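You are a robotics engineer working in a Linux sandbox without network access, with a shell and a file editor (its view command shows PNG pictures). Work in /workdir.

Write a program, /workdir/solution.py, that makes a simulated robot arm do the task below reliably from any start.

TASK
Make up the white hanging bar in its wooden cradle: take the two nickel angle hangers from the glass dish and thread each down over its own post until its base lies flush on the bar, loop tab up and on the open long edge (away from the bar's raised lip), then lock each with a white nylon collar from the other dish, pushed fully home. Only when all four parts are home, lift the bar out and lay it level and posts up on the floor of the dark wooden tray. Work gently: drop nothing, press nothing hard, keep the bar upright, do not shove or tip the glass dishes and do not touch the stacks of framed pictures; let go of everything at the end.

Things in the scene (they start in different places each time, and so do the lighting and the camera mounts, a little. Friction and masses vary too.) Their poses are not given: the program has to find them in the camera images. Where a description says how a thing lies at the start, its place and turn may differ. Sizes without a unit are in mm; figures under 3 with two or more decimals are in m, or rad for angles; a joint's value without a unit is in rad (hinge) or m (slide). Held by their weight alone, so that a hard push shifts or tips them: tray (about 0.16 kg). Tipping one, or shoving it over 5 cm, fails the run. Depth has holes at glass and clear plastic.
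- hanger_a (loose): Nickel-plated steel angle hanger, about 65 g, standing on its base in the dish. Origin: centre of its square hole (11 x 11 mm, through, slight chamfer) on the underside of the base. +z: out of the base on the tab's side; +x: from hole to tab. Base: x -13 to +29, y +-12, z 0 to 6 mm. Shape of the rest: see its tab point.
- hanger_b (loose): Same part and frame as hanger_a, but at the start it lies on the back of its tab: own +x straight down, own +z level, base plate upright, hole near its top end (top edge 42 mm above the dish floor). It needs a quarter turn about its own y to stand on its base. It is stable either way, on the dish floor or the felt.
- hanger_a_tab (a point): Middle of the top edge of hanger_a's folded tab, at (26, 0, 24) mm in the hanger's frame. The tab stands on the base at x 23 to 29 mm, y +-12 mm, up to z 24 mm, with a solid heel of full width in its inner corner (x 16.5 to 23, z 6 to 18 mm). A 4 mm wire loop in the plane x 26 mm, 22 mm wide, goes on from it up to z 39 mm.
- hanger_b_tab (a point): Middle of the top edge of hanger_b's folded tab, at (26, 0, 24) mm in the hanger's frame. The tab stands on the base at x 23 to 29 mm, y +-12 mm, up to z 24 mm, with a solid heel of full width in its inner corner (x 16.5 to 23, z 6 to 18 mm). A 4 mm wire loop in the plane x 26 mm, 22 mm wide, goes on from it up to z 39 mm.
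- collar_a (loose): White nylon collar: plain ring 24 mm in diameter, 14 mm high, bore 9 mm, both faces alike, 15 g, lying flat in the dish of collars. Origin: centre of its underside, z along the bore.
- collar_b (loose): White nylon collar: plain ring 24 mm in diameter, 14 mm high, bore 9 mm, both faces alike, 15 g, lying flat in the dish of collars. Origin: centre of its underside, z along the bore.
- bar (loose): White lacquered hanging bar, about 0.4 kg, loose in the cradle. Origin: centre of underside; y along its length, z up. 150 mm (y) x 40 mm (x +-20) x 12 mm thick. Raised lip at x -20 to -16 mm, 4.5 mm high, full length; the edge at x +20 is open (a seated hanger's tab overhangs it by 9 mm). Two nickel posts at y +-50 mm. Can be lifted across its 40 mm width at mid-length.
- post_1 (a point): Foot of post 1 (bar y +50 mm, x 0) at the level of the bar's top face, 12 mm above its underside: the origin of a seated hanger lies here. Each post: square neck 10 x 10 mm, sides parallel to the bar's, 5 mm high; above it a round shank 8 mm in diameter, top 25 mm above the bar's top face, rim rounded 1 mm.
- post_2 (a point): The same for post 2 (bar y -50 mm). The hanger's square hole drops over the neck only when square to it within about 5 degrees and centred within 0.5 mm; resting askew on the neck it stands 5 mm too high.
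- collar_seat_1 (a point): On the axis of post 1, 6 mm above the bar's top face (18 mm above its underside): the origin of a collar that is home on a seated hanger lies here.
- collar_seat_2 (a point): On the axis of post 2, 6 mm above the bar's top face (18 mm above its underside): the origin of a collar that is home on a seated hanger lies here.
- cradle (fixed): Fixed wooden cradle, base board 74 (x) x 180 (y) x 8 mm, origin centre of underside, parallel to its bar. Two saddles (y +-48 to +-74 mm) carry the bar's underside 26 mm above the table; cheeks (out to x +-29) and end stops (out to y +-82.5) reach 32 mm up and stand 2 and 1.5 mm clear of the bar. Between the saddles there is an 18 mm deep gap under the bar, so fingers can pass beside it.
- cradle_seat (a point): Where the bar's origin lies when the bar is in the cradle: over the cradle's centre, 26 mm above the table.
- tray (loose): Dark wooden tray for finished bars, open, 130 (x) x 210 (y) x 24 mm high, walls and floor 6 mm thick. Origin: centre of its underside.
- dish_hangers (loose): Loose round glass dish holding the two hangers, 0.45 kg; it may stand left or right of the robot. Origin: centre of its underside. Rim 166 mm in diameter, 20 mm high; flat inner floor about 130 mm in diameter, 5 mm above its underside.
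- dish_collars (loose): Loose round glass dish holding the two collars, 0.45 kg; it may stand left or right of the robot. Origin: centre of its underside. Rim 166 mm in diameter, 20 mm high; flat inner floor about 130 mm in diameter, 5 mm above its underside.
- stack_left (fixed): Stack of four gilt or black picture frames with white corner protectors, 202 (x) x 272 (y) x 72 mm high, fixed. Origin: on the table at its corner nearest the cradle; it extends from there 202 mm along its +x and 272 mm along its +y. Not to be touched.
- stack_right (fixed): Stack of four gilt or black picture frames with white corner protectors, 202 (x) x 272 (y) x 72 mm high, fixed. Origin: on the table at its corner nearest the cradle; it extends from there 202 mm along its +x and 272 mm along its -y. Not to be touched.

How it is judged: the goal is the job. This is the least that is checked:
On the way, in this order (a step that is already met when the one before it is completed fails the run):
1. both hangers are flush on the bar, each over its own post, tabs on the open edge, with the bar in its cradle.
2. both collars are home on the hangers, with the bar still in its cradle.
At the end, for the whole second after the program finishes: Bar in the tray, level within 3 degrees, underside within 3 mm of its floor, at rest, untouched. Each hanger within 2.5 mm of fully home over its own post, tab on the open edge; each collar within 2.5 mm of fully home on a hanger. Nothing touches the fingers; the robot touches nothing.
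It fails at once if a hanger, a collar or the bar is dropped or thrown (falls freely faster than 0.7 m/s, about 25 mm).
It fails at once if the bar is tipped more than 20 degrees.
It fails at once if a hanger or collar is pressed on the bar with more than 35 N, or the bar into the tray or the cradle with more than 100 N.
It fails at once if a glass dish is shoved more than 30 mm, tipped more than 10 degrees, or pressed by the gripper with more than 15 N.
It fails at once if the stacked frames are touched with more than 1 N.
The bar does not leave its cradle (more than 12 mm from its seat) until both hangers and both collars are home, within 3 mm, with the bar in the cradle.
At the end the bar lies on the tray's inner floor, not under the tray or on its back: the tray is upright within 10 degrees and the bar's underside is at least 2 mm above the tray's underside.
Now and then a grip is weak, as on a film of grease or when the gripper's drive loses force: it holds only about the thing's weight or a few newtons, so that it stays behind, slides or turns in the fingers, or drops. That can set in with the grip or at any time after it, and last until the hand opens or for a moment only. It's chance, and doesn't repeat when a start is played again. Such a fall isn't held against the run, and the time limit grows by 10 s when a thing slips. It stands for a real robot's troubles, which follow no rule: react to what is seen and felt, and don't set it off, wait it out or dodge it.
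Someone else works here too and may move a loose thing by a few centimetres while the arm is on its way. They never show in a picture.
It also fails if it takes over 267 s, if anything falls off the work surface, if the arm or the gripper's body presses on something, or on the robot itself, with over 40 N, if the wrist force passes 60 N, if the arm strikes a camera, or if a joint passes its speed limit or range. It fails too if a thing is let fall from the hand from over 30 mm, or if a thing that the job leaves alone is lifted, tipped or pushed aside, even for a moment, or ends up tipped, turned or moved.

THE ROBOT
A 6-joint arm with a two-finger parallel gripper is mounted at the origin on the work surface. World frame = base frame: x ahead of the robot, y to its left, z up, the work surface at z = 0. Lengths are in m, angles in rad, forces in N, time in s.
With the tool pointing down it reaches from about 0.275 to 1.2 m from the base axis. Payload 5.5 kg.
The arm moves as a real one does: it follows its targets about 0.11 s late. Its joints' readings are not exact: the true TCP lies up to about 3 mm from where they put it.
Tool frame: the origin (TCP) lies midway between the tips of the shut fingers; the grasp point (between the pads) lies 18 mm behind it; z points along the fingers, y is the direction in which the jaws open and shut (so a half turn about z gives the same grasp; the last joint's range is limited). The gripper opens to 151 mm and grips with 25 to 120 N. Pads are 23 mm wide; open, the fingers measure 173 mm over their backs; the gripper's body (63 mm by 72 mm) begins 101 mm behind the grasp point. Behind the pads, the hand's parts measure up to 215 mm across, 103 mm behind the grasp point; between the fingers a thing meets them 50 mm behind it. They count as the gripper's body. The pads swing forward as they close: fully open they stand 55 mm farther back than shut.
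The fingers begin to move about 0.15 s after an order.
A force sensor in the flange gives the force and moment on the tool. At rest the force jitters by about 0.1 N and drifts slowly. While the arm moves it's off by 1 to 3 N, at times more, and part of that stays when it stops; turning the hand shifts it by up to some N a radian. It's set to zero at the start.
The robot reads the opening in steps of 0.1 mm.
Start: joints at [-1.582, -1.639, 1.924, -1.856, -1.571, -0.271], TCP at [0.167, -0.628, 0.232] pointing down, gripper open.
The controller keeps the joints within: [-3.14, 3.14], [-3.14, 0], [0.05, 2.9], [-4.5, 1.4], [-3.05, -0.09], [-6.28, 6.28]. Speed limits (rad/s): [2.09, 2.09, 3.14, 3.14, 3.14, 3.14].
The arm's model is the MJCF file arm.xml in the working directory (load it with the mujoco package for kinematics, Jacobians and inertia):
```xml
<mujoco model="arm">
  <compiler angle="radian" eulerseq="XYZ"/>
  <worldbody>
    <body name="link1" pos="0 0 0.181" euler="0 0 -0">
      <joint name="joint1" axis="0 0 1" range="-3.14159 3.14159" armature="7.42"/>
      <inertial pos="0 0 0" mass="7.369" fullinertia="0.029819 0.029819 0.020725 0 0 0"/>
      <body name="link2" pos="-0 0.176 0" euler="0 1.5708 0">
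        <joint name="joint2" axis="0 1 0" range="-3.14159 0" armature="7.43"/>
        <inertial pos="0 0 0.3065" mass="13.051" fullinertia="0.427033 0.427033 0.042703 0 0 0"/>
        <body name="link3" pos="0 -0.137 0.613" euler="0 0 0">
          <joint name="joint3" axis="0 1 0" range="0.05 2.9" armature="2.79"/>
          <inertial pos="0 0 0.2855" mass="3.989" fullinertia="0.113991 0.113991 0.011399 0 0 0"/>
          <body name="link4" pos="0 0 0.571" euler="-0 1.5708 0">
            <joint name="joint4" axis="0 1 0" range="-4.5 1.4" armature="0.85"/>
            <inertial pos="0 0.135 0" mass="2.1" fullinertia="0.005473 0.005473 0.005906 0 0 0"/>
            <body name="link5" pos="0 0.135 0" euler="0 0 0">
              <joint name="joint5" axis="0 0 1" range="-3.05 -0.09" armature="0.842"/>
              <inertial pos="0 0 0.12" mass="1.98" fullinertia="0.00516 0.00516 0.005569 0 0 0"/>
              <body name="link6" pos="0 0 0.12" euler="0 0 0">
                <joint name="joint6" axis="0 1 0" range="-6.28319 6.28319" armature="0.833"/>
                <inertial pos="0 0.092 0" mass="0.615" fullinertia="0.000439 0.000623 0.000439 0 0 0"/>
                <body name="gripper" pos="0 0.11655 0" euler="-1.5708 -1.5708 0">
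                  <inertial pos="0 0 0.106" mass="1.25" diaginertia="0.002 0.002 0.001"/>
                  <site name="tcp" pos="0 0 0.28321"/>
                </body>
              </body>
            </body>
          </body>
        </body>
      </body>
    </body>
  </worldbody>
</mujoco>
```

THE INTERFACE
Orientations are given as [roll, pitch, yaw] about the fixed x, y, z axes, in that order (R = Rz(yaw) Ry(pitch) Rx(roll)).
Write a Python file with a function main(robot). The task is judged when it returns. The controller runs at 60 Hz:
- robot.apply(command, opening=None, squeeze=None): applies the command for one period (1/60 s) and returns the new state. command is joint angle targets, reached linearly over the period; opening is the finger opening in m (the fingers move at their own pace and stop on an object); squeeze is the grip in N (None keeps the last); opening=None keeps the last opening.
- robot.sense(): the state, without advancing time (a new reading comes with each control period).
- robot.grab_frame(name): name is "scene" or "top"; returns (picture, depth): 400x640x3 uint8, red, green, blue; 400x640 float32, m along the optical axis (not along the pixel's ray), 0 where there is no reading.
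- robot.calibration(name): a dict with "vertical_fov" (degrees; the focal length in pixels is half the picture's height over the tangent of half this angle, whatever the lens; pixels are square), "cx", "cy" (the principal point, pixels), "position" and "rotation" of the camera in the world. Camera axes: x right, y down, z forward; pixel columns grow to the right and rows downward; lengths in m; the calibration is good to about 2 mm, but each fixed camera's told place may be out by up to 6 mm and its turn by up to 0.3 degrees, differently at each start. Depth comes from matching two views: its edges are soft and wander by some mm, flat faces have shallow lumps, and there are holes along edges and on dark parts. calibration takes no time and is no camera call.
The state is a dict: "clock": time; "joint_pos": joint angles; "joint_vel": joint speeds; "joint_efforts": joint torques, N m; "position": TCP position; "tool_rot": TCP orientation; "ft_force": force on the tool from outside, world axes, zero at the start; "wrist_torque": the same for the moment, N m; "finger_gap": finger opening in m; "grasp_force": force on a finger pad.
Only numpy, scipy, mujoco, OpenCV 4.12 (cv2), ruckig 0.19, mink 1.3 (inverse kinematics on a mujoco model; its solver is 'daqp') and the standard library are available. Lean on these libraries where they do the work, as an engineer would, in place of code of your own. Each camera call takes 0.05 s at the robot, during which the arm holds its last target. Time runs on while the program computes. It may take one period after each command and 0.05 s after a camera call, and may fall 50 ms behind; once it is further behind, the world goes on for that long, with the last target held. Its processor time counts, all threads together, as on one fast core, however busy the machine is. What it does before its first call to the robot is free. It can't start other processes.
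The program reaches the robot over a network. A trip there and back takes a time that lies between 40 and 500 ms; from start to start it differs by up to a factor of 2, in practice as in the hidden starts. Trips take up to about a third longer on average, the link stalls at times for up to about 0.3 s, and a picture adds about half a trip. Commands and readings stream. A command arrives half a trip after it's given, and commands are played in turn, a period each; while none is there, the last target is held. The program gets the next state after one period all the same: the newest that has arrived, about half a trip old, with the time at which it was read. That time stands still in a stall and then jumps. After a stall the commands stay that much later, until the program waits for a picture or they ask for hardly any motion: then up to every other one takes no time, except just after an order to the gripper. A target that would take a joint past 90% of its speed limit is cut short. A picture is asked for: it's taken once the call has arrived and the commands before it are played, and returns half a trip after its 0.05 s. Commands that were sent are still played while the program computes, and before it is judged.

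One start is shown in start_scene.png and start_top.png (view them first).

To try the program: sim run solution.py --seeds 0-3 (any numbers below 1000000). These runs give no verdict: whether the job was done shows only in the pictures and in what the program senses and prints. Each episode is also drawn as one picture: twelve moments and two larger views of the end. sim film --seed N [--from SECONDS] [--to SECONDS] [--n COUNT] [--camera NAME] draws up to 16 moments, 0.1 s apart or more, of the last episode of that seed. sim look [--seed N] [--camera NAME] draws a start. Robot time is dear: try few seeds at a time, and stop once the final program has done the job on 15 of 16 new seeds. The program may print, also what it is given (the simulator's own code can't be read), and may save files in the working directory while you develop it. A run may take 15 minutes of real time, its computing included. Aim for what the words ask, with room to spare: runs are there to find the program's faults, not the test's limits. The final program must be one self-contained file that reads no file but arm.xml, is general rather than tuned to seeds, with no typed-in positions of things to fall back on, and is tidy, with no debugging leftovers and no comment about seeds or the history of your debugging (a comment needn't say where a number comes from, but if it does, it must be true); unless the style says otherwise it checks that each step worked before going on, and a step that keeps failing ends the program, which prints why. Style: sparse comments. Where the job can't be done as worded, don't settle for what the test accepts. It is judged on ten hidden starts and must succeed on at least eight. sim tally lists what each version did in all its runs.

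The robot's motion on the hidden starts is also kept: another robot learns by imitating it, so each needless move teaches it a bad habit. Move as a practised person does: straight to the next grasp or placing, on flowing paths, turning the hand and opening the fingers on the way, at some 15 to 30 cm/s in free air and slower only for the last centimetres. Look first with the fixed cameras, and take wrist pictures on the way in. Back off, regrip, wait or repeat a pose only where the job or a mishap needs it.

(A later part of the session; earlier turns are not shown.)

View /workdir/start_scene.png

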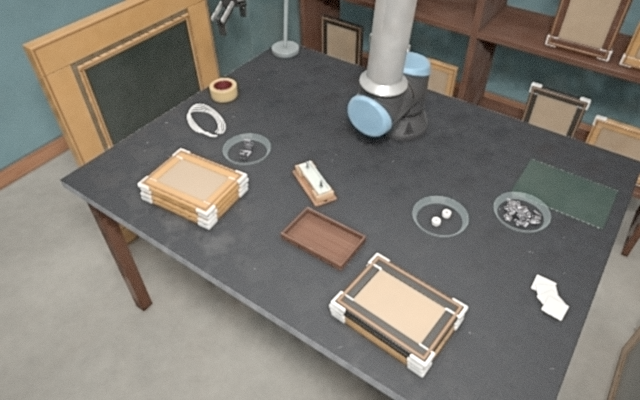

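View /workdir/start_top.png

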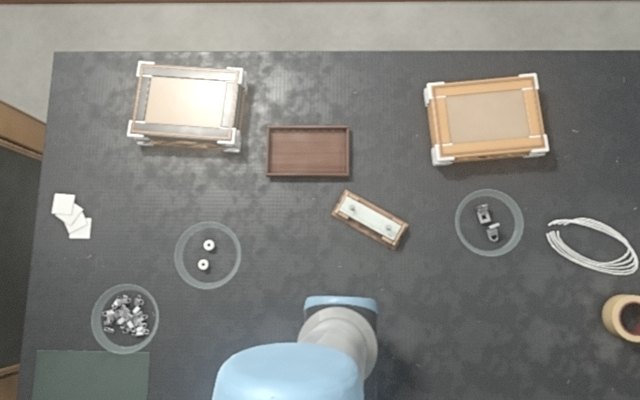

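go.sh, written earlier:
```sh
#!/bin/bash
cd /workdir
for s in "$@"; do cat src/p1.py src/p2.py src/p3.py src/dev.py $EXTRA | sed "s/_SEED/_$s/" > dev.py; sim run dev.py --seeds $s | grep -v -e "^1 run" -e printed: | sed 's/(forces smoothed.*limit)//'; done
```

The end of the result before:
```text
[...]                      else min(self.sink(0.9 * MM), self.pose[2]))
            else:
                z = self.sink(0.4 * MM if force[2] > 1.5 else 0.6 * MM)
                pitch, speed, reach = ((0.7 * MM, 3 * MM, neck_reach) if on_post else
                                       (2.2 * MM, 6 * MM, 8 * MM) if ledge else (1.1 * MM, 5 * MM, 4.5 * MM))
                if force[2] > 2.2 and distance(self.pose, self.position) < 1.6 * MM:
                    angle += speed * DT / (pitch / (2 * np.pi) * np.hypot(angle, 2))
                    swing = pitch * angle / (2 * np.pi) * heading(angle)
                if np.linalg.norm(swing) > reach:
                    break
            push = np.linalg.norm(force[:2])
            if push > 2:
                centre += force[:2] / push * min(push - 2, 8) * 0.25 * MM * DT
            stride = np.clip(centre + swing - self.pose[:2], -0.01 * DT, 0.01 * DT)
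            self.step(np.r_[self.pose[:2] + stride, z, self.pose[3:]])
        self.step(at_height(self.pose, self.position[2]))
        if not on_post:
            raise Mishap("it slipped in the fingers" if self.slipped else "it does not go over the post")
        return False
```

```bash
cd /workdir && sim film --seed 301 --from 8 --to 24 --n 16 --camera scene; cp pics/film_106_301.png /tmp/f301.png; ./go.sh 301 2>&1 | grep -v "tray \[\|likeness\|loose" | tail -50
```

```text
picture: /workdir/pics/part_11_301.png
seed 301: ran (81.45 s, 1.43 s of it while the program computed)
  peaks : {'wrist_N': 29.87, 'joint_speed': 0.63}; upsets: ['tray was moved 23 mm at 6.7 s']
    7.6 thread 51.8
    8.6   stuck 25.2
    21.9   stuck 5.0
    24.4 seated: miss [7.16 0.52 0.13] aim [0. 0.]
    33.6 stood at [0.23] [1.06 0.52] [ 1.06 -1.05]
    37.9 thread 50.8
    39.0   stuck 24.9
    42.2   stuck 4.9
    43.6 seated: miss [ 3.62 -0.55  0.13] aim [1.76 0.6 ]
    50.8 thread 50.6
    51.8   stuck 19.3
    59.3 seated: miss [ 2.11 -3.06  0.27] aim [ 1.86 -0.  ]
    66.6 thread 50.6
    67.6   stuck 19.1
    72.0 seated: miss [ 0.74 -1.86  0.21] aim [ 1.88 -0.51]
    72.3 bar yaws [np.float64(1.7269919288353166), np.float64(-1.4146007247544765), np.float64(-4.55619337834427)] 0.1660738365842951 0.15619560204042002 0.0
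    78.8 bar down -0.07318392653197364
    The bar is made up and lies in the tray.
seed 301 drawn, picture: /workdir/pics/film_107_301.png
```

```bash
cd /workdir && cat go.sh; cat dev_tail.py 2>/dev/null | head -80; ls; sed -n 1,100p src/p2.py; cat off.py
```

```bash
cd /workdir && cat src/p1.py
```

```text
#!/bin/bash
cd /workdir
for s in "$@"; do cat src/p1.py src/p2.py src/p3.py src/dev.py $EXTRA | sed "s/_SEED/_$s/" > dev.py; sim run dev.py --seeds $s | grep -v -e "^1 run" -e printed: | sed 's/(forces smoothed.*limit)//'; done
a.png
arm.xml
b.png
build.sh
c.png
c2.py
capfit.py
data
dev.py
dv.py
ed.py
ends.py
exp1.py
exp2.py
gf.py
go.sh
grab.py
inj.sh
off.py
pics
pv.py
reg.py
solution.py
src
start_scene.png
start_top.png
t1.py
t10.py
t11.py
t2.py
t3.py
t4.py
t5.py
t6.py
t7.py
t8.py
t9.py
tr.py
v1.py
v2.py
v3.py
v4.py


# ---------------------------------------------------------------- camera to arm

class HandEye:
    """Takes places seen by the top camera to the arm's coordinates."""
    SPOKES = heading(np.arange(48) * np.pi / 24)
    # The wrist cap as measured from pictures: radius, height and slant of three rings on link5.
    CAP_RINGS = np.array([[43.1, 48.3, 7.6], [44.8, 44.4, 10.1], [47.7, 27.5, 19.9]]) * MM
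    CAP_TOP = 52 * MM
    CAP_OFFSET = np.array([0.8, -1.1, 0]) * MM  # mean miss left by this model, outwards and sideways

    def __init__(self, camera):
        self.camera = camera
        self.error = np.zeros(4)  # of the camera's x, y, z and yaw
        self.sightings = []
        self.seatings = np.eye(6, 7)  # least-squares rows; the first ones pull the offsets to zero
        cos, sin = self.SPOKES.T
        self.cap = np.vstack([np.c_[r * cos, slant * sin - h, r * sin] for r, h, slant in self.CAP_RINGS])

    def to_arm(self, point):
        origin = self.camera.position + self.error[:3]
        ray = rot_z(self.error[3]) @ (point - self.camera.position)
        offset = rot_z(np.arctan2(point[1], point[0])) @ self.CAP_OFFSET
        return origin + ray * (point[2] - origin[2]) / ray[2] + offset

    def cap_outline(self, view, middle):
        radii = np.arange(14, 56, 0.25)
        edge = []
        for spoke in self.SPOKES:
            pixels = (middle + radii[:, None] * spoke).T[::-1]
            profile = np.array([map_coordinates(view.colour[..., c], pixels, order=1) for c in range(3)])
            blue = profile[2] - profile[0]
            end = np.argmax(blue < 22)
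            if end > 10:
                end += gaussian_filter1d(blue, 4, order=1)[end - 10:end + 11].argmin() - 10
                slope = np.linalg.norm(gaussian_filter1d(profile, 2.5, order=1), axis=0)
                near = np.exp(-0.5 * ((radii - radii[end] - 0.5) / 2.5) ** 2)
                edge.append(middle + spoke * radii[np.argmax(slope * near)])
        return np.array(edge)

    def sight(self, view, wrist, wrist_turn):
        """Refine the camera's place from a picture of the wrist cap with the hand upright."""
        middle = self.camera.project(wrist + [0, 0, self.CAP_TOP] - self.error[:3])
        if not (np.all(middle > 45) and np.all(middle < [595, 355])):
            return
        edge = self.cap_outline(view, middle)
        patch = np.indices((25, 25)).reshape(2, -1).T - 12 + middle.astype(int)
        depth = view.depth[patch[:, 1], patch[:, 0]]
        if len(edge) < 30 or not depth.any():
            return
        drop = -np.median((self.camera.rays(patch)[:, 2] * depth)[depth > 0]) / self.camera.position[2]
        self.sightings.append((self.cap @ wrist_turn.T + wrist, edge @ self.SPOKES.T,
                               (wrist[2] + self.CAP_TOP) / (1 - drop)))
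        self.error = least_squares(self.misfit, self.error / MM, loss="soft_l1", f_scale=0.3, xtol=1e-3).x * MM

    def misfit(self, error_mm):
        origin = self.camera.position + error_mm[:3] * MM
        residuals = [error_mm / 5]
        for cap, edge, camera_height in self.sightings:
            pixels = self.camera.project((cap - origin) @ rot_z(error_mm[3] * MM) + self.camera.position)
            residuals += [((pixels @ self.SPOKES.T).max(0) - edge).min(1), [(origin[2] - camera_height) / MM]]
        return np.concatenate(residuals)

    @staticmethod
    def offset_terms(pose):
        """The fingers' unseen offset has a part that turns with the arm and a part that does not."""
        return np.c_[0.8 * rot_z(np.arctan2(pose[1], pose[0]))[:2, :2], 0.5 * np.eye(2)]

    def miss_terms(self, pick, place):
        """The jaws centre a part across them, so only the pick's offset along the pads is carried."""
        carried = 0 if pick is None else np.outer(heading(place[3]), heading(pick[3])) @ self.offset_terms(pick)
        return np.c_[self.offset_terms(place) - carried, 0.5 * np.eye(2)]

    def felt(self, pick, place, miss):
        trust = np.diag([1 / 0.7, 1 / 0.4]) @ rot_z(-place[3])[:2, :2]
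        self.seatings = np.vstack([self.seatings, trust @ np.c_[self.miss_terms(pick, place), miss]])

    def expected_miss(self, place, pick=None):
        offsets = np.linalg.lstsq(self.seatings[:, :-1], self.seatings[:, -1], rcond=None)[0]
        return np.r_[self.miss_terms(pick, place) @ offsets, 0, 0, 0]


# ---------------------------------------------------------------- the arm

UP = np.array([0, 0, 1.0, 0, 0])
PAD_HALF, FINGER_THICK = 11.5 * MM, 11 * MM
TRAVEL_HEIGHT = 95 * MM
LEAST_SQUEEZE = 25
FINGER_SPEED = 0.15
BITE_RISE = 1 / 450  # rise per period while the pads bite, as a share of the width held
SLACK = 2.5 * MM  # how far a part may hang low in the fingers unnoticed


def tool_turn(pose):
    return rot("xyz", [np.pi, pose[4], pose[3]])


def at_height(pose, z):
    return pose + UP * (z - pose[2])
import pickle,sys
exec(''.join(open('src/p%d.py'%i).read() for i in(1,2,3)))
np.set_printoptions(suppress=True,linewidth=200,precision=2,floatmode='fixed',sign=' ')
def note(*a,**k):pass
class Fake:
    def __init__(s,n):s.log,s.pics,s.cal=pickle.load(open('data/run_%s.pkl'%n,'rb'));s.i=0
    def sense(s):return s.log[0][1]
    def calibration(s,n):return s.cal[n]
    def grab_frame(s,n):s.i+=1;return s.pics[s.i-1][2]
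    def views(s,J):
        for t,n,f,k in s.pics[2:]:
            q,x=s.log[k-1];yield t,n,View(J.cameras[n],*f,J.kinematics.balls(q,x['finger_gap']))
class F2:
    def __init__(s,i):s.d=pickle.load(open('data/s%02d.pkl'%i,'rb'))
    def sense(s):return pickle.load(open('data/s00.pkl','rb'))['s']
    def calibration(s,n):return s.d[n+'_cal']
    def grab_frame(s,n):return s.d[n][0]
if __name__=='__main__':
  for n in sys.argv[1:]:
    F=Fake(n);J=Job(F,Kinematics());print('seed',n)
    for t,name,v in F.views(J):
        if v.share_seen(J.bar)<.9 or name!='top':continue
        H=[Thing(HANGER,J.bar.point(seat_of(HANGER,s)),J.bar.yaw) for s in(1,-1)];C=[Thing(COLLAR,J.bar.point(seat_of(COLLAR,s)),0) for s in(1,-1)];B=[J.bar,J.cradle]
        print('%5.1f'%t,name,np.array([v.support(h,B) for h in H]),np.array([v.support(c,B+H) for c in C]))
```

```text
"""Make up the hanging bar (two hangers, two collars) and lay it in the tray.

Things are found by fitting their known shapes to the pictures. The top camera is tied to the
arm through the table plane and the blue cap on the wrist; the last millimetre is done by touch.
A hand pose is [x, y, z, yaw, lean], where lean is a turn about the jaw axis.
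"""
from collections import deque
from contextlib import suppress
from copy import copy
from dataclasses import dataclass, replace
from functools import partial
from itertools import permutations, product

import cv2
import mujoco
import numpy as np
import ruckig
from scipy.ndimage import gaussian_filter1d, map_coordinates
from scipy.optimize import least_squares
from scipy.spatial import cKDTree
from scipy.spatial.distance import cdist
from scipy.spatial.transform import Rotation

cv2.setNumThreads(1)
MM = 1e-3
DT = 1 / 60
GAMMA = 2.2

DISH_FLOOR = 5 * MM
DISH_FLAT, DISH_RIM, DISH_HEIGHT = 65 * MM, 83 * MM, 20 * MM
TRAY_FLOOR = 6 * MM
CRADLE_SEAT = 26 * MM
BAR_THICK, BAR_WIDTH = 12 * MM, 40 * MM
POST_Y, POST_HEIGHT, NECK_HEIGHT = 50 * MM, 25 * MM, 5 * MM
HANGER_THICK = 6 * MM
CRADLE_SIZE, TRAY_SIZE, BAR_SIZE = (0.074, 0.18), (0.13, 0.21), (0.04, 0.15)


class Failure(Exception):
    """The job cannot go on."""


class Mishap(Exception):
    """A step went wrong and may be tried again."""


def rot_z(angle):
    c, s = np.cos(angle), np.sin(angle)
    return np.array([[c, -s, 0], [s, c, 0], [0, 0, 1]])


def rot(axes, angles):
    return Rotation.from_euler(axes, angles).as_matrix()


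def wrap(angle, period=2 * np.pi):
    return (angle + period / 2) % period - period / 2


def heading(angle):
    return np.stack([np.cos(angle), np.sin(angle)], -1)


def distance(a, b):
    return np.linalg.norm(a[..., :2] - b[..., :2], axis=-1)


# ---------------------------------------------------------------- shapes

def prism(outline, z0, z1):
    return np.array([[x, y, z] for z in (z0, z1) for x, y in outline]) * MM


def box(x0, x1, y0, y1, z0, z1):
    return prism([(x0, y0), (x1, y0), (x1, y1), (x0, y1)], z0, z1)


def ring(inner, outer, z0, z1, angles):
    u = heading(angles)
    return [prism([inner * a, outer * a, outer * b, inner * b], z0, z1) for a, b in zip(u, u[1:])]


class Shape:
    """Six-sided blocks, grouped by paint, resting on z = 0 and gripped across y."""
    FACES = [[0, 1, 2, 3], [4, 5, 6, 7], [0, 1, 5, 4], [1, 2, 6, 5], [2, 3, 7, 6], [3, 0, 4, 7]]
    PAINTS = ["end", "base", "heel", "tab", "nylon", "lacquer", "lip", "post", "board", "saddle"]

    def __init__(self, roll=None, **paints):
        """With a roll about its own z, the shape lies tipped over so that its own z is along x."""
        self.turn = np.eye(3) if roll is None else rot("zy", [roll, np.pi / 2])
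        blocks = np.concatenate(list(paints.values())) @ self.turn.T
        low, high = blocks.min((0, 1)), blocks.max((0, 1))
        self.origin = -np.array([0, (low[1] + high[1]) / 2, low[2]])
        self.middle = (low + high) / 2 + self.origin
        self.width = round(high[1] - low[1], 3)
        blocks += self.origin
        paint = np.concatenate([[self.PAINTS.index(k)] * 6 * len(v) for k, v in paints.items()])
        faces = blocks[:, self.FACES].reshape(-1, 4, 3)
        normals = np.cross(faces[:, 2] - faces[:, 0], faces[:, 3] - faces[:, 1])
        outward = faces.mean(1) - blocks.mean(1).repeat(6, 0)
        self.normals = normals * np.sign((normals * outward).sum(1))[:, None]
        self.faces, self.points = faces, blocks.reshape(-1, 3)
        self.labels = 1 + 3 * paint + abs(normals).argmax(1)


def hanger_blocks():
    base = [box(-5.5, 5.5, -12, -5.5, 0, 6), box(-5.5, 5.5, 5.5, 12, 0, 6), box(5.5, 16.5, -12, 12, 0, 6)]
    heel = [box(*x, -12, 12, *z) for x in ((16.5, 23), (23, 29)) for z in ((0, 6), (6, 18))]
    tab = [box(23, 29, -12, 12, 18, 24), box(24, 28, -11, -7, 24, 28), box(24, 28, 7, 11, 24, 28)]
    loop = [b[:, [2, 0, 1]] + [0, 0, 28 * MM] for b in ring(7, 11, 24, 28, np.linspace(0, np.pi, 5))]
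    return dict(end=[box(-13, -5.5, -12, 12, 0, 6)], base=base, heel=heel, tab=tab + loop)


HANGER = Shape(**hanger_blocks())
HANGER_ON_BACK = Shape(0.0, **hanger_blocks())
COLLAR_BLOCKS = ring(4.5, 12.2, 0, 14, np.linspace(0, 2 * np.pi, 13))
COLLAR = Shape(nylon=COLLAR_BLOCKS)
RESTS = {HANGER: [HANGER, HANGER_ON_BACK] + [Shape(s * np.pi / 2, **hanger_blocks()) for s in (1, -1)],
         COLLAR: [COLLAR, Shape(0.0, nylon=COLLAR_BLOCKS)]}
BAR = Shape(lacquer=[box(-20, 20, -75, 75, 0, 12)], lip=[box(-20, -16, -75, 75, 12, 16.5)],
            post=[box(-w, w, y - w, y + w, *z) for y in (-50, 50)
                  for w, z in ((5, (12, 17)), (3.4, (17, 37)))])
CRADLE = Shape(board=[box(-37, 37, -90, 90, 0, 8)],
               saddle=[b for s in (1, -1) for b in (
                   box(-29, 29, 48 * s, 82.5 * s, 8, 26), box(-29, 29, 76.5 * s, 82.5 * s, 26, 32),
                   box(-29, -22, 48 * s, 74 * s, 26, 32), box(22, 29, 48 * s, 74 * s, 26, 32))])
TRAY = Shape(board=[box(-65, 65, -105, 105, 0, 24)])


@dataclass(eq=False)
class Thing:
    shape: Shape
    position: np.ndarray
    yaw: float = 0.0

    def point(self, local):
        return self.position + np.asarray(local) @ rot_z(self.yaw).T

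    @property
    def middle(self):
        return self.point(self.shape.middle)

    def outside(self, points, size):
        """How far points lie outside a rectangle centred on this thing."""
        return (abs((points - self.position) @ rot_z(self.yaw))[..., :2] - np.divide(size, 2)).max(-1)

    def shifted(self, step, pivot):
        position = pivot + rot_z(step[2]) @ (self.position - pivot) + [step[0], step[1], 0]
        return replace(self, position=position, yaw=self.yaw + step[2])


# ---------------------------------------------------------------- cameras

class Camera:
    def __init__(self, calibration):
        self.focal = 200 / np.tan(np.radians(calibration["vertical_fov"]) / 2)
        self.centre = np.array([calibration["cx"], calibration["cy"]]) - 0.5
        self.position = np.array(calibration["position"], float)
        self.rotation = rot("xyz", calibration["rotation"])

    def project(self, points):
        local = (points - self.position) @ self.rotation
        return local[..., :2] / local[..., 2:] * self.focal + self.centre

    def rays(self, pixels):
        flat = (pixels - self.centre) / self.focal
        return flat @ self.rotation[:, :2].T + self.rotation[:, 2]

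    def on_plane(self, pixels, z):
        rays = self.rays(pixels)
        return self.position + rays * (z - self.position[2]) / rays[..., 2:]

    def cloud(self, depth, stride=2):
        rows, cols = np.nonzero(depth[::stride, ::stride])
        pixels = np.c_[cols, rows] * stride
        return self.position + self.rays(pixels) * depth[rows * stride, cols * stride, None]

    def level(self, depth):
        """Correct tilt and height so that the table comes out at z = 0."""
        cloud = self.cloud(depth)
        cloud = cloud[abs(cloud[:, 2]) < 0.025]
        terms = np.c_[np.ones(len(cloud)), cloud[:, :2] - self.position[:2]]
        keep = np.ones(len(cloud), bool)
        for _ in range(6):
            plane = np.linalg.lstsq(terms[keep], cloud[keep, 2], rcond=None)[0]
            error = cloud[:, 2] - terms @ plane
            keep = abs(error) < 2.5 * error[keep].std()
        self.rotation = rot("xy", [-plane[2], plane[1]]) @ self.rotation
        self.position[2] -= plane[0]

    def window(self, things, margin):
        pixels = self.project(np.vstack([t.point(t.shape.points) for t in things]))
        low = np.clip(np.floor(pixels.min(0)) - margin, 0, [638, 398]).astype(int)
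        high = np.clip(np.ceil(pixels.max(0)) + margin + 1, low + 2, [640, 400]).astype(int)
        return np.s_[low[1]:high[1], low[0]:high[0]]

    def draw(self, things, window, fine=5):
        """Share of each pixel covered by each paint and face direction: rows x cols x paints x 3."""
        rows, cols = window
        height, width = rows.stop - rows.start, cols.stop - cols.start
        faces = np.vstack([t.point(t.shape.faces) for t in things])
        normals = np.vstack([t.shape.normals @ rot_z(t.yaw).T for t in things])
        labels = np.concatenate([t.shape.labels for t in things])
        to_camera = self.position - faces.mean(1)
        order = np.lexsort((-np.linalg.norm(to_camera, axis=1), -to_camera[:, 2].round(5)))
        corners = (self.project(faces) - [cols.start, rows.start] + 0.5) * fine - 0.5
        corners = np.round(corners * 16).astype(np.int32)
        canvas = np.zeros((height * fine, width * fine), np.uint8)
        for i in order[(normals * to_camera).sum(1)[order] > 0]:
            cv2.fillConvexPoly(canvas, corners[i], int(labels[i]), shift=4)
        count = 1 + 3 * len(Shape.PAINTS)
        slots = count * np.arange(height * width).reshape(height, 1, width, 1)
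        cover = np.bincount((slots + canvas.reshape(height, fine, width, fine)).ravel(),
                            minlength=count * height * width).astype(np.float32) / fine ** 2
        return cover.reshape(height, width, count)[..., 1:].reshape(height, width, -1, 3)


def soften(image, sigma=0.62):
    return cv2.GaussianBlur(image, (0, 0), sigma).reshape(image.shape)


def grow(mask, pixels):
    kernel = cv2.getStructuringElement(cv2.MORPH_ELLIPSE, (2 * pixels + 1,) * 2)
    return cv2.dilate(mask.astype(np.uint8), kernel) > 0


class View:
    """One picture, with the pixels that the arm does not hide."""

    def __init__(self, camera, picture, depth, arm_balls):
        self.camera, self.depth = camera, depth
        self.colour = picture.astype(np.float32)
        self.tone = self.colour[..., 2].copy()  # blue sets white off from wood best
        hidden = np.zeros(depth.shape, np.uint8)
        for *centre, radius in arm_balls:
            offset = centre - camera.position
            ahead = offset @ camera.rotation[:, 2]
            if ahead > 0.1:
                size = camera.focal * radius * np.linalg.norm(offset) / ahead ** 2
                pixel = camera.project(np.array(centre)).round().astype(int)
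                cv2.circle(hidden, pixel.tolist(), int(size) + 1, 1, -1)
        self.clear = hidden == 0

    def hide(self, things):
        window, used = self.region(things, 5)
        self.clear[window] &= ~used

    def hidden_like(self, other):
        view = copy(self)
        view.clear = self.clear & other.clear
        return view

    def share_seen(self, thing):
        return self.clear[self.camera.window([thing], 1)].mean()

    def misfit(self, things, window, used):
        """Residual of the picture against the drawn things, each paint's brightness being free."""
        cover = self.camera.draw(things, window)
        cover = cover[:, :, cover.any((0, 1, 3))] if cover.any() else cover[:, :, :1]
        faces = soften(cover.reshape(*used.shape, -1).copy())[used].astype(float)
        paints = faces.reshape(len(faces), -1, 3).sum(2)
        whole = paints.sum(1, keepdims=True)
        across = np.argwhere(used) / used.shape - 0.5
        terms = np.c_[np.ones(len(faces)), whole, whole * across, paints, faces]
        stiffness = np.diag(np.repeat([1e-3, 0.5, 0.3, 1.0], [2, 2, paints.shape[1], faces.shape[1]]))
        seen = np.maximum(self.tone[window][used] / 255, 0.12)
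        light, trust = seen ** GAMMA, (seen / seen.mean()) ** (1 - GAMMA)
        for _ in range(3):
            drawn = terms @ np.linalg.solve(terms.T * trust @ terms + stiffness, terms.T * trust @ light)
            trust[(seen > 0.96) & (drawn > 0.97 * light)] = 0.02  # saturated pixels
        return 255 * (seen - np.clip(drawn, 0.005, 0.985) ** (1 / GAMMA))

    def region(self, things, margin=2):
        window = self.camera.window(things, margin + 2)
        outline = self.camera.draw(things, window).sum((2, 3)) > 0.2
        return window, grow(outline, margin) & self.clear[window]

    def fit(self, things, beside=(), rounds=5):
        """Slide and turn things as one to match the picture; also gives the contrast explained."""
        pivot = things[0].middle
        size = distance(things[0].shape.points, things[0].shape.middle).max()
        probes = np.diag([0.8 * MM, 0.8 * MM, 1.2 * MM / size])[:2 if things[0].shape is COLLAR else 3]
        window, used = self.region(things)
        if used.sum() < 30:
            return things, 0.0

        def misfit(step):
            return self.misfit([t.shifted(step, pivot) for t in things] + list(beside), window, used)

        step = np.zeros(3)
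        error = misfit(step)
        for _ in range(rounds):
            slopes = np.array([misfit(step + p) - misfit(step - p) for p in probes]) / 2
            trust = 1 / (1 + (error / (3 * np.median(abs(error)) + 1)) ** 2)
            change = np.linalg.solve(slopes * trust @ slopes.T + np.eye(len(probes)), -slopes * trust @ error)
            step += np.clip(1.2 * change, -2.5, 2.5) @ probes
            error = misfit(step)
            if abs(change).max() < 0.1:
                break
        score = 1 - error.var() / (self.tone[window][used].var() + 4)
        return [t.shifted(step, pivot) for t in things], score

    def support(self, thing, beside):
        """Share of the misfit around a thing that goes away when it is drawn in."""
        window, used = self.region([thing])
        if used.sum() < 60:
            return 0.0
        drawn, missing = (self.misfit(things, window, used).var() for things in ([thing] + beside, beside))
        return 1 - (drawn + 9) / (missing + 9)

    def search(self, shape, centre, radius, taken=()):
        """Best match of a bright shape that rests at centre's height, within radius of it."""
        found = []
        for yaw in [0.0] if shape is COLLAR else np.arange(24) * np.pi / 12:
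            thing = Thing(shape, centre - rot_z(yaw) @ (shape.middle * [1, 1, 0]), yaw)
            rows, cols = self.camera.window([thing], 3)
            cover = self.camera.draw([thing], (rows, cols), 3).sum(2)
            template = soften(cover @ np.float32([0.5, 0.5, 1]), 0.8)
            reach = int(radius * self.camera.focal / np.linalg.norm(centre - self.camera.position)) + 2
            top, left = max(rows.start - reach, 0), max(cols.start - reach, 0)
            area = self.tone[top:rows.stop + reach, left:cols.stop + reach]
            mask = grow(template > 0.3, 2).astype(np.float32)
            match = np.nan_to_num(cv2.matchTemplate(area, template, cv2.TM_CCOEFF_NORMED, mask=mask), posinf=0)
            shifts = np.indices(match.shape)[::-1].reshape(2, -1).T + [left - cols.start, top - rows.start]
            places = self.camera.on_plane(self.camera.project(thing.middle) + shifts, thing.middle[2])
            free = distance(places, centre) < radius
            for other in taken:
                free &= distance(places, other.middle) > 22 * MM
            scores = np.where(free, match.ravel(), -1)
            best = scores.argmax()
            found.append((scores[best], replace(thing, position=thing.position + places[best] - thing.middle)))
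        return max(found, key=lambda item: item[0])

    def plan(self, image, z):
        """The image resampled on the PLAN grid at height z."""
        pixels = self.camera.project(PLAN + [0, 0, z]).astype(np.float32)
        return cv2.remap(image.astype(np.float32), pixels, None, cv2.INTER_LINEAR)


# ---------------------------------------------------------------- finding things

CELL = 4 * MM
PLAN = np.stack(np.meshgrid(np.arange(0.1, 1.0, CELL), np.arange(-0.7, 0.7, CELL), [0.0],
                            indexing="ij"), -1)[:, :, 0]


def find_rectangle(evidence, size, band, yaws, allowed=True):
    """Place and yaw at which a rectangle is full of evidence and a band around it is not."""
    reach = int((np.hypot(*size) / 2 + band) / CELL) + 2
    offsets = (np.indices((2 * reach + 1,) * 2).transpose(1, 2, 0) - reach) * CELL
    best = (-np.inf,)
    for yaw in yaws:
        outside = (abs(offsets @ rot_z(yaw)[:2, :2]) - np.divide(size, 2)).max(-1)
        inner = np.clip(0.5 - outside / CELL, 0, 1)
        around = np.clip(0.5 - (outside - band) / CELL, 0, 1) - inner
        match = cv2.filter2D(evidence, -1, (inner - around) / inner.sum(), borderType=cv2.BORDER_CONSTANT)
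        match *= allowed
        if match.max() > best[0]:
            best = match.max(), PLAN.reshape(-1, 3)[match.argmax()], yaw
    return best


def find_dishes(view):
    """Glass walls leave rings of holes in the depth picture."""
    holes = view.plan(view.depth == 0, DISH_HEIGHT * 0.6)
    radii = np.hypot(*(np.indices((51, 51)) - 25)) * CELL
    template = ((radii > DISH_FLAT) & (radii < DISH_RIM)).astype(np.float32)
    match = cv2.matchTemplate(np.pad(holes, 25), template, cv2.TM_CCOEFF_NORMED)
    dishes = []
    while match.max() > 0.45:
        centre = PLAN.reshape(-1, 3)[match.argmax()]
        dishes.append(centre + [0, 0, DISH_FLOOR])
        match[distance(PLAN, centre) < 1.7 * DISH_RIM] = 0
    return dishes


def find_parts(view, wanted, centre, radius):
    """Pairs of part and score; wanted lists, for each part, the shapes it may rest as."""
    found = []
    for shapes in wanted:
        parts = [part for part, _ in found]
        guesses = [view.search(shape, centre, radius, parts) for shape in shapes]
        least = max(0.5, max(match for match, _ in guesses) - 0.15)
        fits = [(*view.fit([guess], parts), match) for match, guess in guesses if match > least]
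        if fits:
            (part,), fit, match = max(fits, key=lambda item: item[1] + item[2])
            found.append((part, fit + match))
    return found


def heights(view):
    pixels = np.indices(view.depth.shape)[::-1].transpose(1, 2, 0)
    z = view.camera.position[2] + view.camera.rays(pixels)[..., 2] * view.depth
    return np.where(view.depth > 0, z, 0)


def guess_bar(view, floor, yaws, allowed=True):
    """Rough pose of the bar: a white strip that stands about a bar's thickness above floor."""
    top = floor + BAR_THICK
    white = np.clip((view.colour.min(2) - 110) / 70, 0, 1) * (abs(heights(view) - top - 5 * MM) < 18 * MM)
    score, centre, yaw = find_rectangle(view.plan(white, top), BAR_SIZE, 12 * MM, yaws, allowed)
    return Thing(BAR, centre + [0, 0, floor], yaw), score


def lip_shadow(view, bar):
    """How much darker than its surroundings the line of the lip's inner face is."""
    lines = [[[x * MM, y * MM, 14 * MM] for y in range(-36, 37, 3)] for x in np.arange(-23, -8.9, 0.5)]
    pixels = view.camera.project(bar.point(lines))
    profile = map_coordinates(view.colour[..., 1], pixels.T[::-1], order=1).mean(0)
    return (np.minimum(profile[:-14], profile[14:]) - profile[7:-7]).max()


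def find_tray(views, occupied, yaws, allowed=True):
    """The tray is the reddish-brown rectangle; what is hidden counts neither for nor against it."""
    evidence, seen = 0, 0
    for view in views:
        red, green, blue = np.moveaxis(view.colour, 2, 0)
        brown = (red - green > 0.08 * red + 1) & (red - green > 0.9 * (green - blue))
        evidence += view.plan((2.0 * brown - 1) * view.clear, 12 * MM)
        seen += view.plan(view.clear, 12 * MM)
    evidence /= np.maximum(seen, 1)
    evidence[occupied] = -1
    score, centre, yaw = find_rectangle(evidence, np.add(TRAY_SIZE, 8 * MM), 12 * MM, yaws, allowed)
    return Thing(TRAY, centre, yaw), score


def new_spots(before, now, skip):
    """Places, the plainest first, where something small and bright has turned up."""
    old, new = (soften(v.tone, 2.0) - soften(v.tone, 8.0) for v in (before, now))
    gain = now.plan(np.minimum(new - old, new) * ~grow(~(before.clear & now.clear), 6), 10 * MM)
    gain[skip | (now.plan(cv2.medianBlur(heights(now).astype(np.float32), 5), 0) < -0.03)] = 0
    spots = []
    while gain.max() > 10 and len(spots) < 3:
        spots.append(PLAN.reshape(-1, 3)[gain.argmax()])
        gain[distance(PLAN, spots[-1]) < 40 * MM] = 0
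    return spots
```

```bash
cd /workdir && cat src/dev.py; cat > t12.py <<'E'
from off import *
n=sys.argv[1]
F=Fake(n);J=Job(F,Kinematics())
print('bar',J.bar.position/MM,J.bar.yaw,[(p.position/MM,p.yaw) for p in J.loose()])
def crop(v,things,m=12,S=400):
    c=v.camera.project(things[0].middle);r=int(np.ptp(v.camera.project(things[0].point(things[0].shape.points)),axis=0).max()/2+m)
    x0,y0=int(c[0])-r,int(c[1])-r
    a=v.colour[y0:y0+2*r,x0:x0+2*r,::-1].astype(np.uint8);k=S/(2*r);a=cv2.resize(a,(S,S),interpolation=2);b=a.copy()
    for t in things:
        for f in v.camera.project(t.point(t.shape.faces)):cv2.polylines(b,[((f-[x0,y0]+.5)*k).astype(np.int32)],True,(0,0,255),1)
    return np.vstack([a,b])
O=[crop(J.top,[J.bar,J.cradle])]+[crop(J.top,[p]) for p in J.parts[HANGER]]
C=[]
for t,name,f,k in F.pics[2:]:
    q,x=F.log[k-1]
    if name!='top':continue
    v=View(J.cameras[name],*f,J.kinematics.balls(q,x['finger_gap']))
    if abs(abs(x['tool_rot'][0])-np.pi)+abs(x['tool_rot'][1])>.05:continue
    w,wt=J.kinematics.wrist(q)
    H=HandEye(J.cameras['top']);H.sight(v,w,wt);J.hand_eye.sight(v,w,wt)
    print('%.1f'%t,'single',H.error/MM,(H.to_arm(J.bar.position)-J.bar.position)/MM,'all',J.hand_eye.error/MM,(J.hand_eye.to_arm(J.bar.position)-J.bar.position)/MM, np.abs(q-x['joint_pos']).max()*1000)
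    m=H.camera.project(w+[0,0,H.CAP_TOP]);e=H.cap_outline(v,m);x0,y0=(m-50).astype(int)
    a=cv2.resize(cv2.getRectSubPix(np.ascontiguousarray(f[0][...,::-1]),(100,100),(x0+49.5,y0+49.5)),(300,300),interpolation=2)
    for p in e:cv2.circle(a,((p-[x0,y0]+.5)*3).astype(int).tolist(),1,(0,0,255),-1)
    C.append(a)
cv2.imwrite('a.png',np.vstack([np.hstack(O),np.hstack(C[:4])]))
E
python t12.py 301
```

View /workdir/a.png

```text

import pickle as _pk, traceback as _tb
np.set_printoptions(suppress=True,linewidth=200,precision=2)
_main=main
class _R:
    def __init__(s,r): s.r=r;s.log=[];s.pics=[];s.sense=r.sense;s.calibration=r.calibration;s.t=0
    def apply(s,q,**k):
        x=s.r.apply(q,**k);s.t=x['clock'];s.log.append((q,x));return x
    def grab_frame(s,n):
        f=s.r.grab_frame(n);s.pics.append((s.t,n,f,len(s.log)));return f
_rec=[]
def note(*a,record=None):
    print('%.1f'%_r.t,*a)
    if record: _rec.append(record);_pk.dump(_rec,open('data/rec_SEED.pkl','wb'))
def main(robot):
    global _r
    _r=_R(robot)
    try:_main(_r)
    except Exception: print(_tb.format_exc())
    finally:_pk.dump((_r.log,_r.pics[:26],{n:robot.calibration(n) for n in('top','scene')}),open('data/run_SEED.pkl','wb'))
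bar [556.18 -92.97  26.00] 0.15619560204041977 [(array([ 452.78, -359.71,    5.00]), np.float64(1.0584955725734315)), (array([ 433.91, -386.61,    5.00]), np.float64(4.30780513156187)), (array([ 438.03,  348.53,    5.00]), np.float64(0.0)), (array([ 449.43,  299.24,    5.00]), np.float64(0.0))]
3.4 single [ 0.00  0.00  0.00  0.00] [ 0.61 -1.22  0.00] all [ 0.00  0.00  0.00  0.00] [ 0.61 -1.22  0.00] 12.871140959875849
7.6 single [-0.90  4.59 -6.92  0.36] [-1.91  4.07  0.00] all [-0.90  4.59 -6.92  0.36] [-1.91  4.07  0.00] 5.4504546716458435
46.5 single [ 0.21  4.79 -7.13  0.06] [-0.89  4.21  0.00] all [-0.56  5.35 -7.19 -2.65] [-1.94  4.02  0.00] 13.525680502901594
62.4 single [ 0.38  4.36 -6.45  0.11] [-0.55  3.74  0.00] all [-0.55  5.30 -7.15 -2.89] [-1.95  3.90  0.00] 13.198995619150278
76.9 single [ 0.00  0.00  0.00  0.00] [ 0.61 -1.22  0.00] all [-0.55  5.30 -7.15 -2.89] [-1.95  3.90  0.00] 32.23515980985536
```

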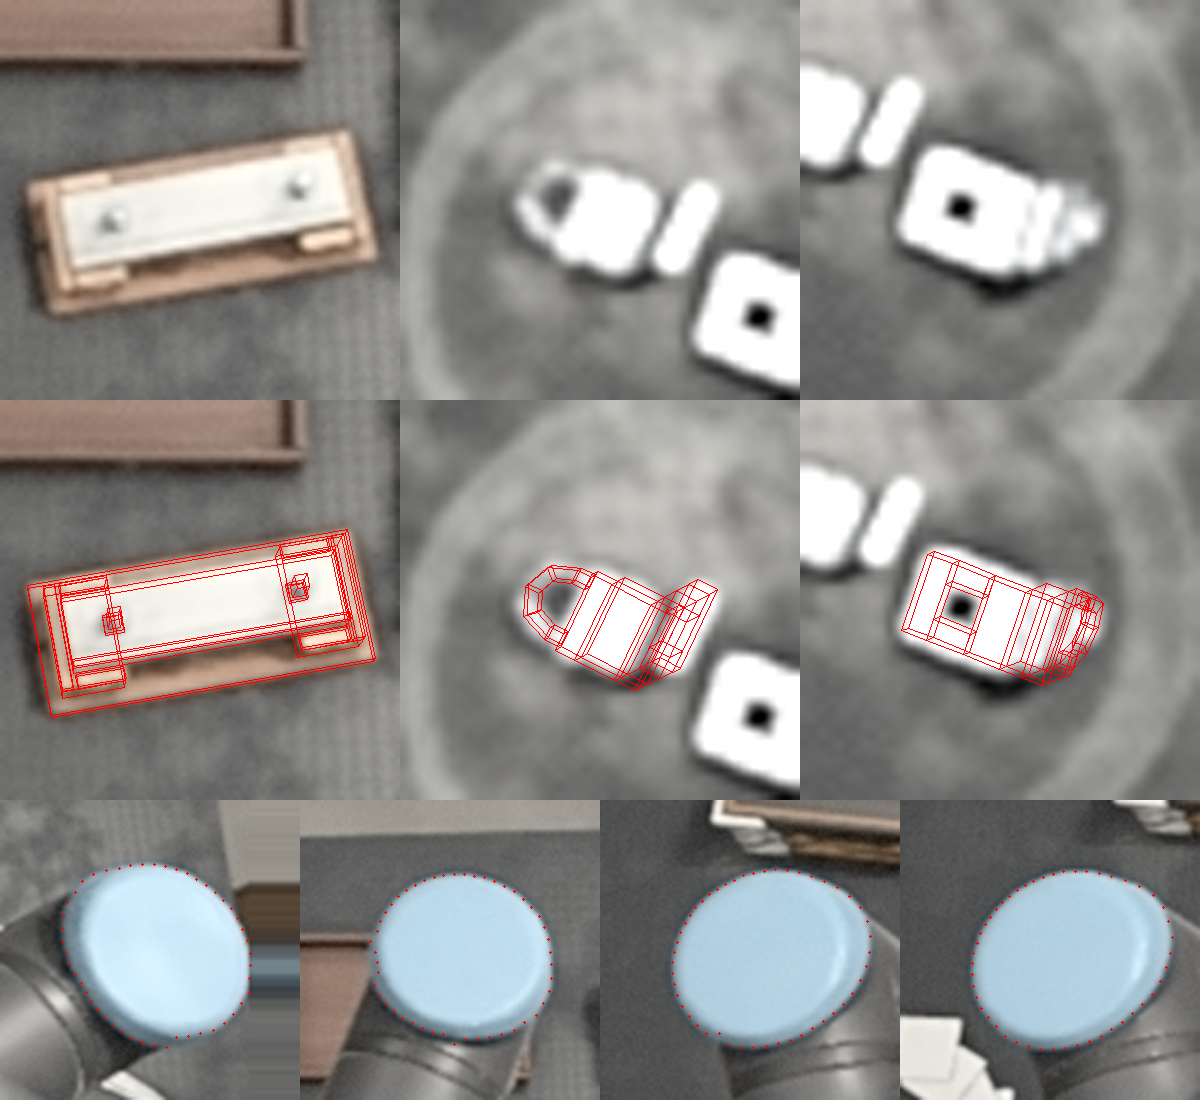

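```bash
cd /workdir && cat > t13.py <<'E'
from off import *
import glob
K=Kinematics()
R=[]
for f in sorted(glob.glob('data/s*.pkl'))+sorted(glob.glob('data/run_*.pkl')):
    try:
        F=Fake(f[9:-4]) if 'run_' in f else F2(int(f[6:-4]))
        J=Job(F,K)
    except Exception as e: continue
    p=[p for p in J.parts[HANGER] if p.shape is HANGER][0]
    g=at_height(J.upright_grasp(p),HOVER_HEIGHT)
    q=K.route(J.arm.pose,g,J.arm.joints)[-1]
    m=J.cameras['top'].project(K.wrist(q)[0]+[0,0,.052])
    R.append((round(m[0]),round(m[1]),f[5:-4],(p.position[:2]/MM).round().tolist()))
for r in sorted(R):print(r)
F=Fake(301)
f=np.array([np.linalg.norm(x['ft_force']) for q,x in F.log]);t=np.array([x['clock'] for q,x in F.log])
for i in np.nonzero(f>17)[0][::3]:print(round(t[i],2),F.log[i][1]['ft_force'],F.log[i][1]['position']/MM)
E
python t13.py
```

```text
(54, 272, 'run_202', [328.0, 373.0])
(54, 272, 's202', [328.0, 373.0])
(87, 133, 's100', [514.0, 358.0])
(94, 185, 'run_21', [443.0, 355.0])
(94, 264, 's34', [319.0, 339.0])
(102, 166, 's105', [449.0, 329.0])
(106, 261, 'run_207', [329.0, 295.0])
(106, 262, 's207', [329.0, 295.0])
(123, 227, 'run_8', [388.0, 289.0])
(123, 227, 's08', [388.0, 289.0])
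(142, 168, 'run_4', [426.0, 309.0])
(142, 168, 's04', [425.0, 309.0])
(155, 205, 's107', [408.0, 251.0])
(158, 136, 'run_17', [501.0, 262.0])
(162, 213, 'run_15', [370.0, 274.0])
(162, 213, 's15', [370.0, 274.0])
(169, 164, 'run_0', [463.0, 243.0])
(169, 164, 's00', [463.0, 243.0])
(177, 205, 'run_2', [394.0, 246.0])
(177, 205, 's02', [394.0, 246.0])
(187, 170, 'run_10', [435.0, 212.0])
(187, 170, 's10', [435.0, 212.0])
(190, 124, 'run_11', [530.0, 243.0])
(190, 124, 's11', [530.0, 243.0])
(190, 188, 's30', [443.0, 183.0])
(195, 109, 'run_6', [548.0, 191.0])
(195, 109, 's06', [548.0, 191.0])
(218, 106, 's36', [540.0, 158.0])
(427, 116, 'run_13', [531.0, -149.0])
(427, 116, 's13', [531.0, -149.0])
(456, 140, 'run_7', [498.0, -155.0])
(456, 140, 's07', [498.0, -155.0])
(484, 198, 's101', [417.0, -209.0])
(491, 156, 's12', [469.0, -224.0])
(504, 90, 's32', [557.0, -271.0])
(504, 145, 'run_9', [508.0, -250.0])
(504, 145, 's09', [507.0, -250.0])
(508, 216, 's31', [362.0, -268.0])
(515, 224, 'run_14', [392.0, -251.0])
(515, 224, 's14', [392.0, -251.0])
(516, 230, 'run_3', [380.0, -262.0])
(516, 230, 's03', [380.0, -262.0])
(519, 134, 'run_20', [523.0, -293.0])
(519, 166, 's37', [471.0, -249.0])
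(541, 239, 'run_5', [331.0, -301.0])
(541, 240, 's05', [331.0, -301.0])
(542, 192, 'run_1', [407.0, -291.0])
(542, 192, 's01', [408.0, -291.0])
(551, 96, 's33', [551.0, -312.0])
(556, 125, 's106', [500.0, -353.0])
(563, 187, 'run_18', [419.0, -323.0])
(568, 156, 'run_19', [484.0, -342.0])
(588, 158, 'run_16', [506.0, -373.0])
(606, 188, 'run_301', [434.0, -387.0])
(607, 270, 's35', [322.0, -355.0])
48.42 [-1.55 -2.24 18.90] [ 449.77  301.87    8.70]
74.74 [-19.72  -1.13  17.76] [558.29 -89.44  24.91]
74.79 [-22.22  -1.85  20.05] [557.70 -89.55  24.97]
74.84 [-22.53  -2.27  18.88] [557.45 -89.59  25.17]
74.88 [-19.50  -3.53  13.50] [557.41 -89.58  25.27]
74.94 [-18.74  -3.86  12.34] [557.40 -89.58  25.28]
74.98 [-21.72  -3.01  19.73] [557.40 -89.58  25.29]
75.03 [-16.26  -0.59  17.56] [557.19 -89.64  25.51]
78.92 [-4.15  2.40 16.90] [729.80 -33.00   5.99]
```

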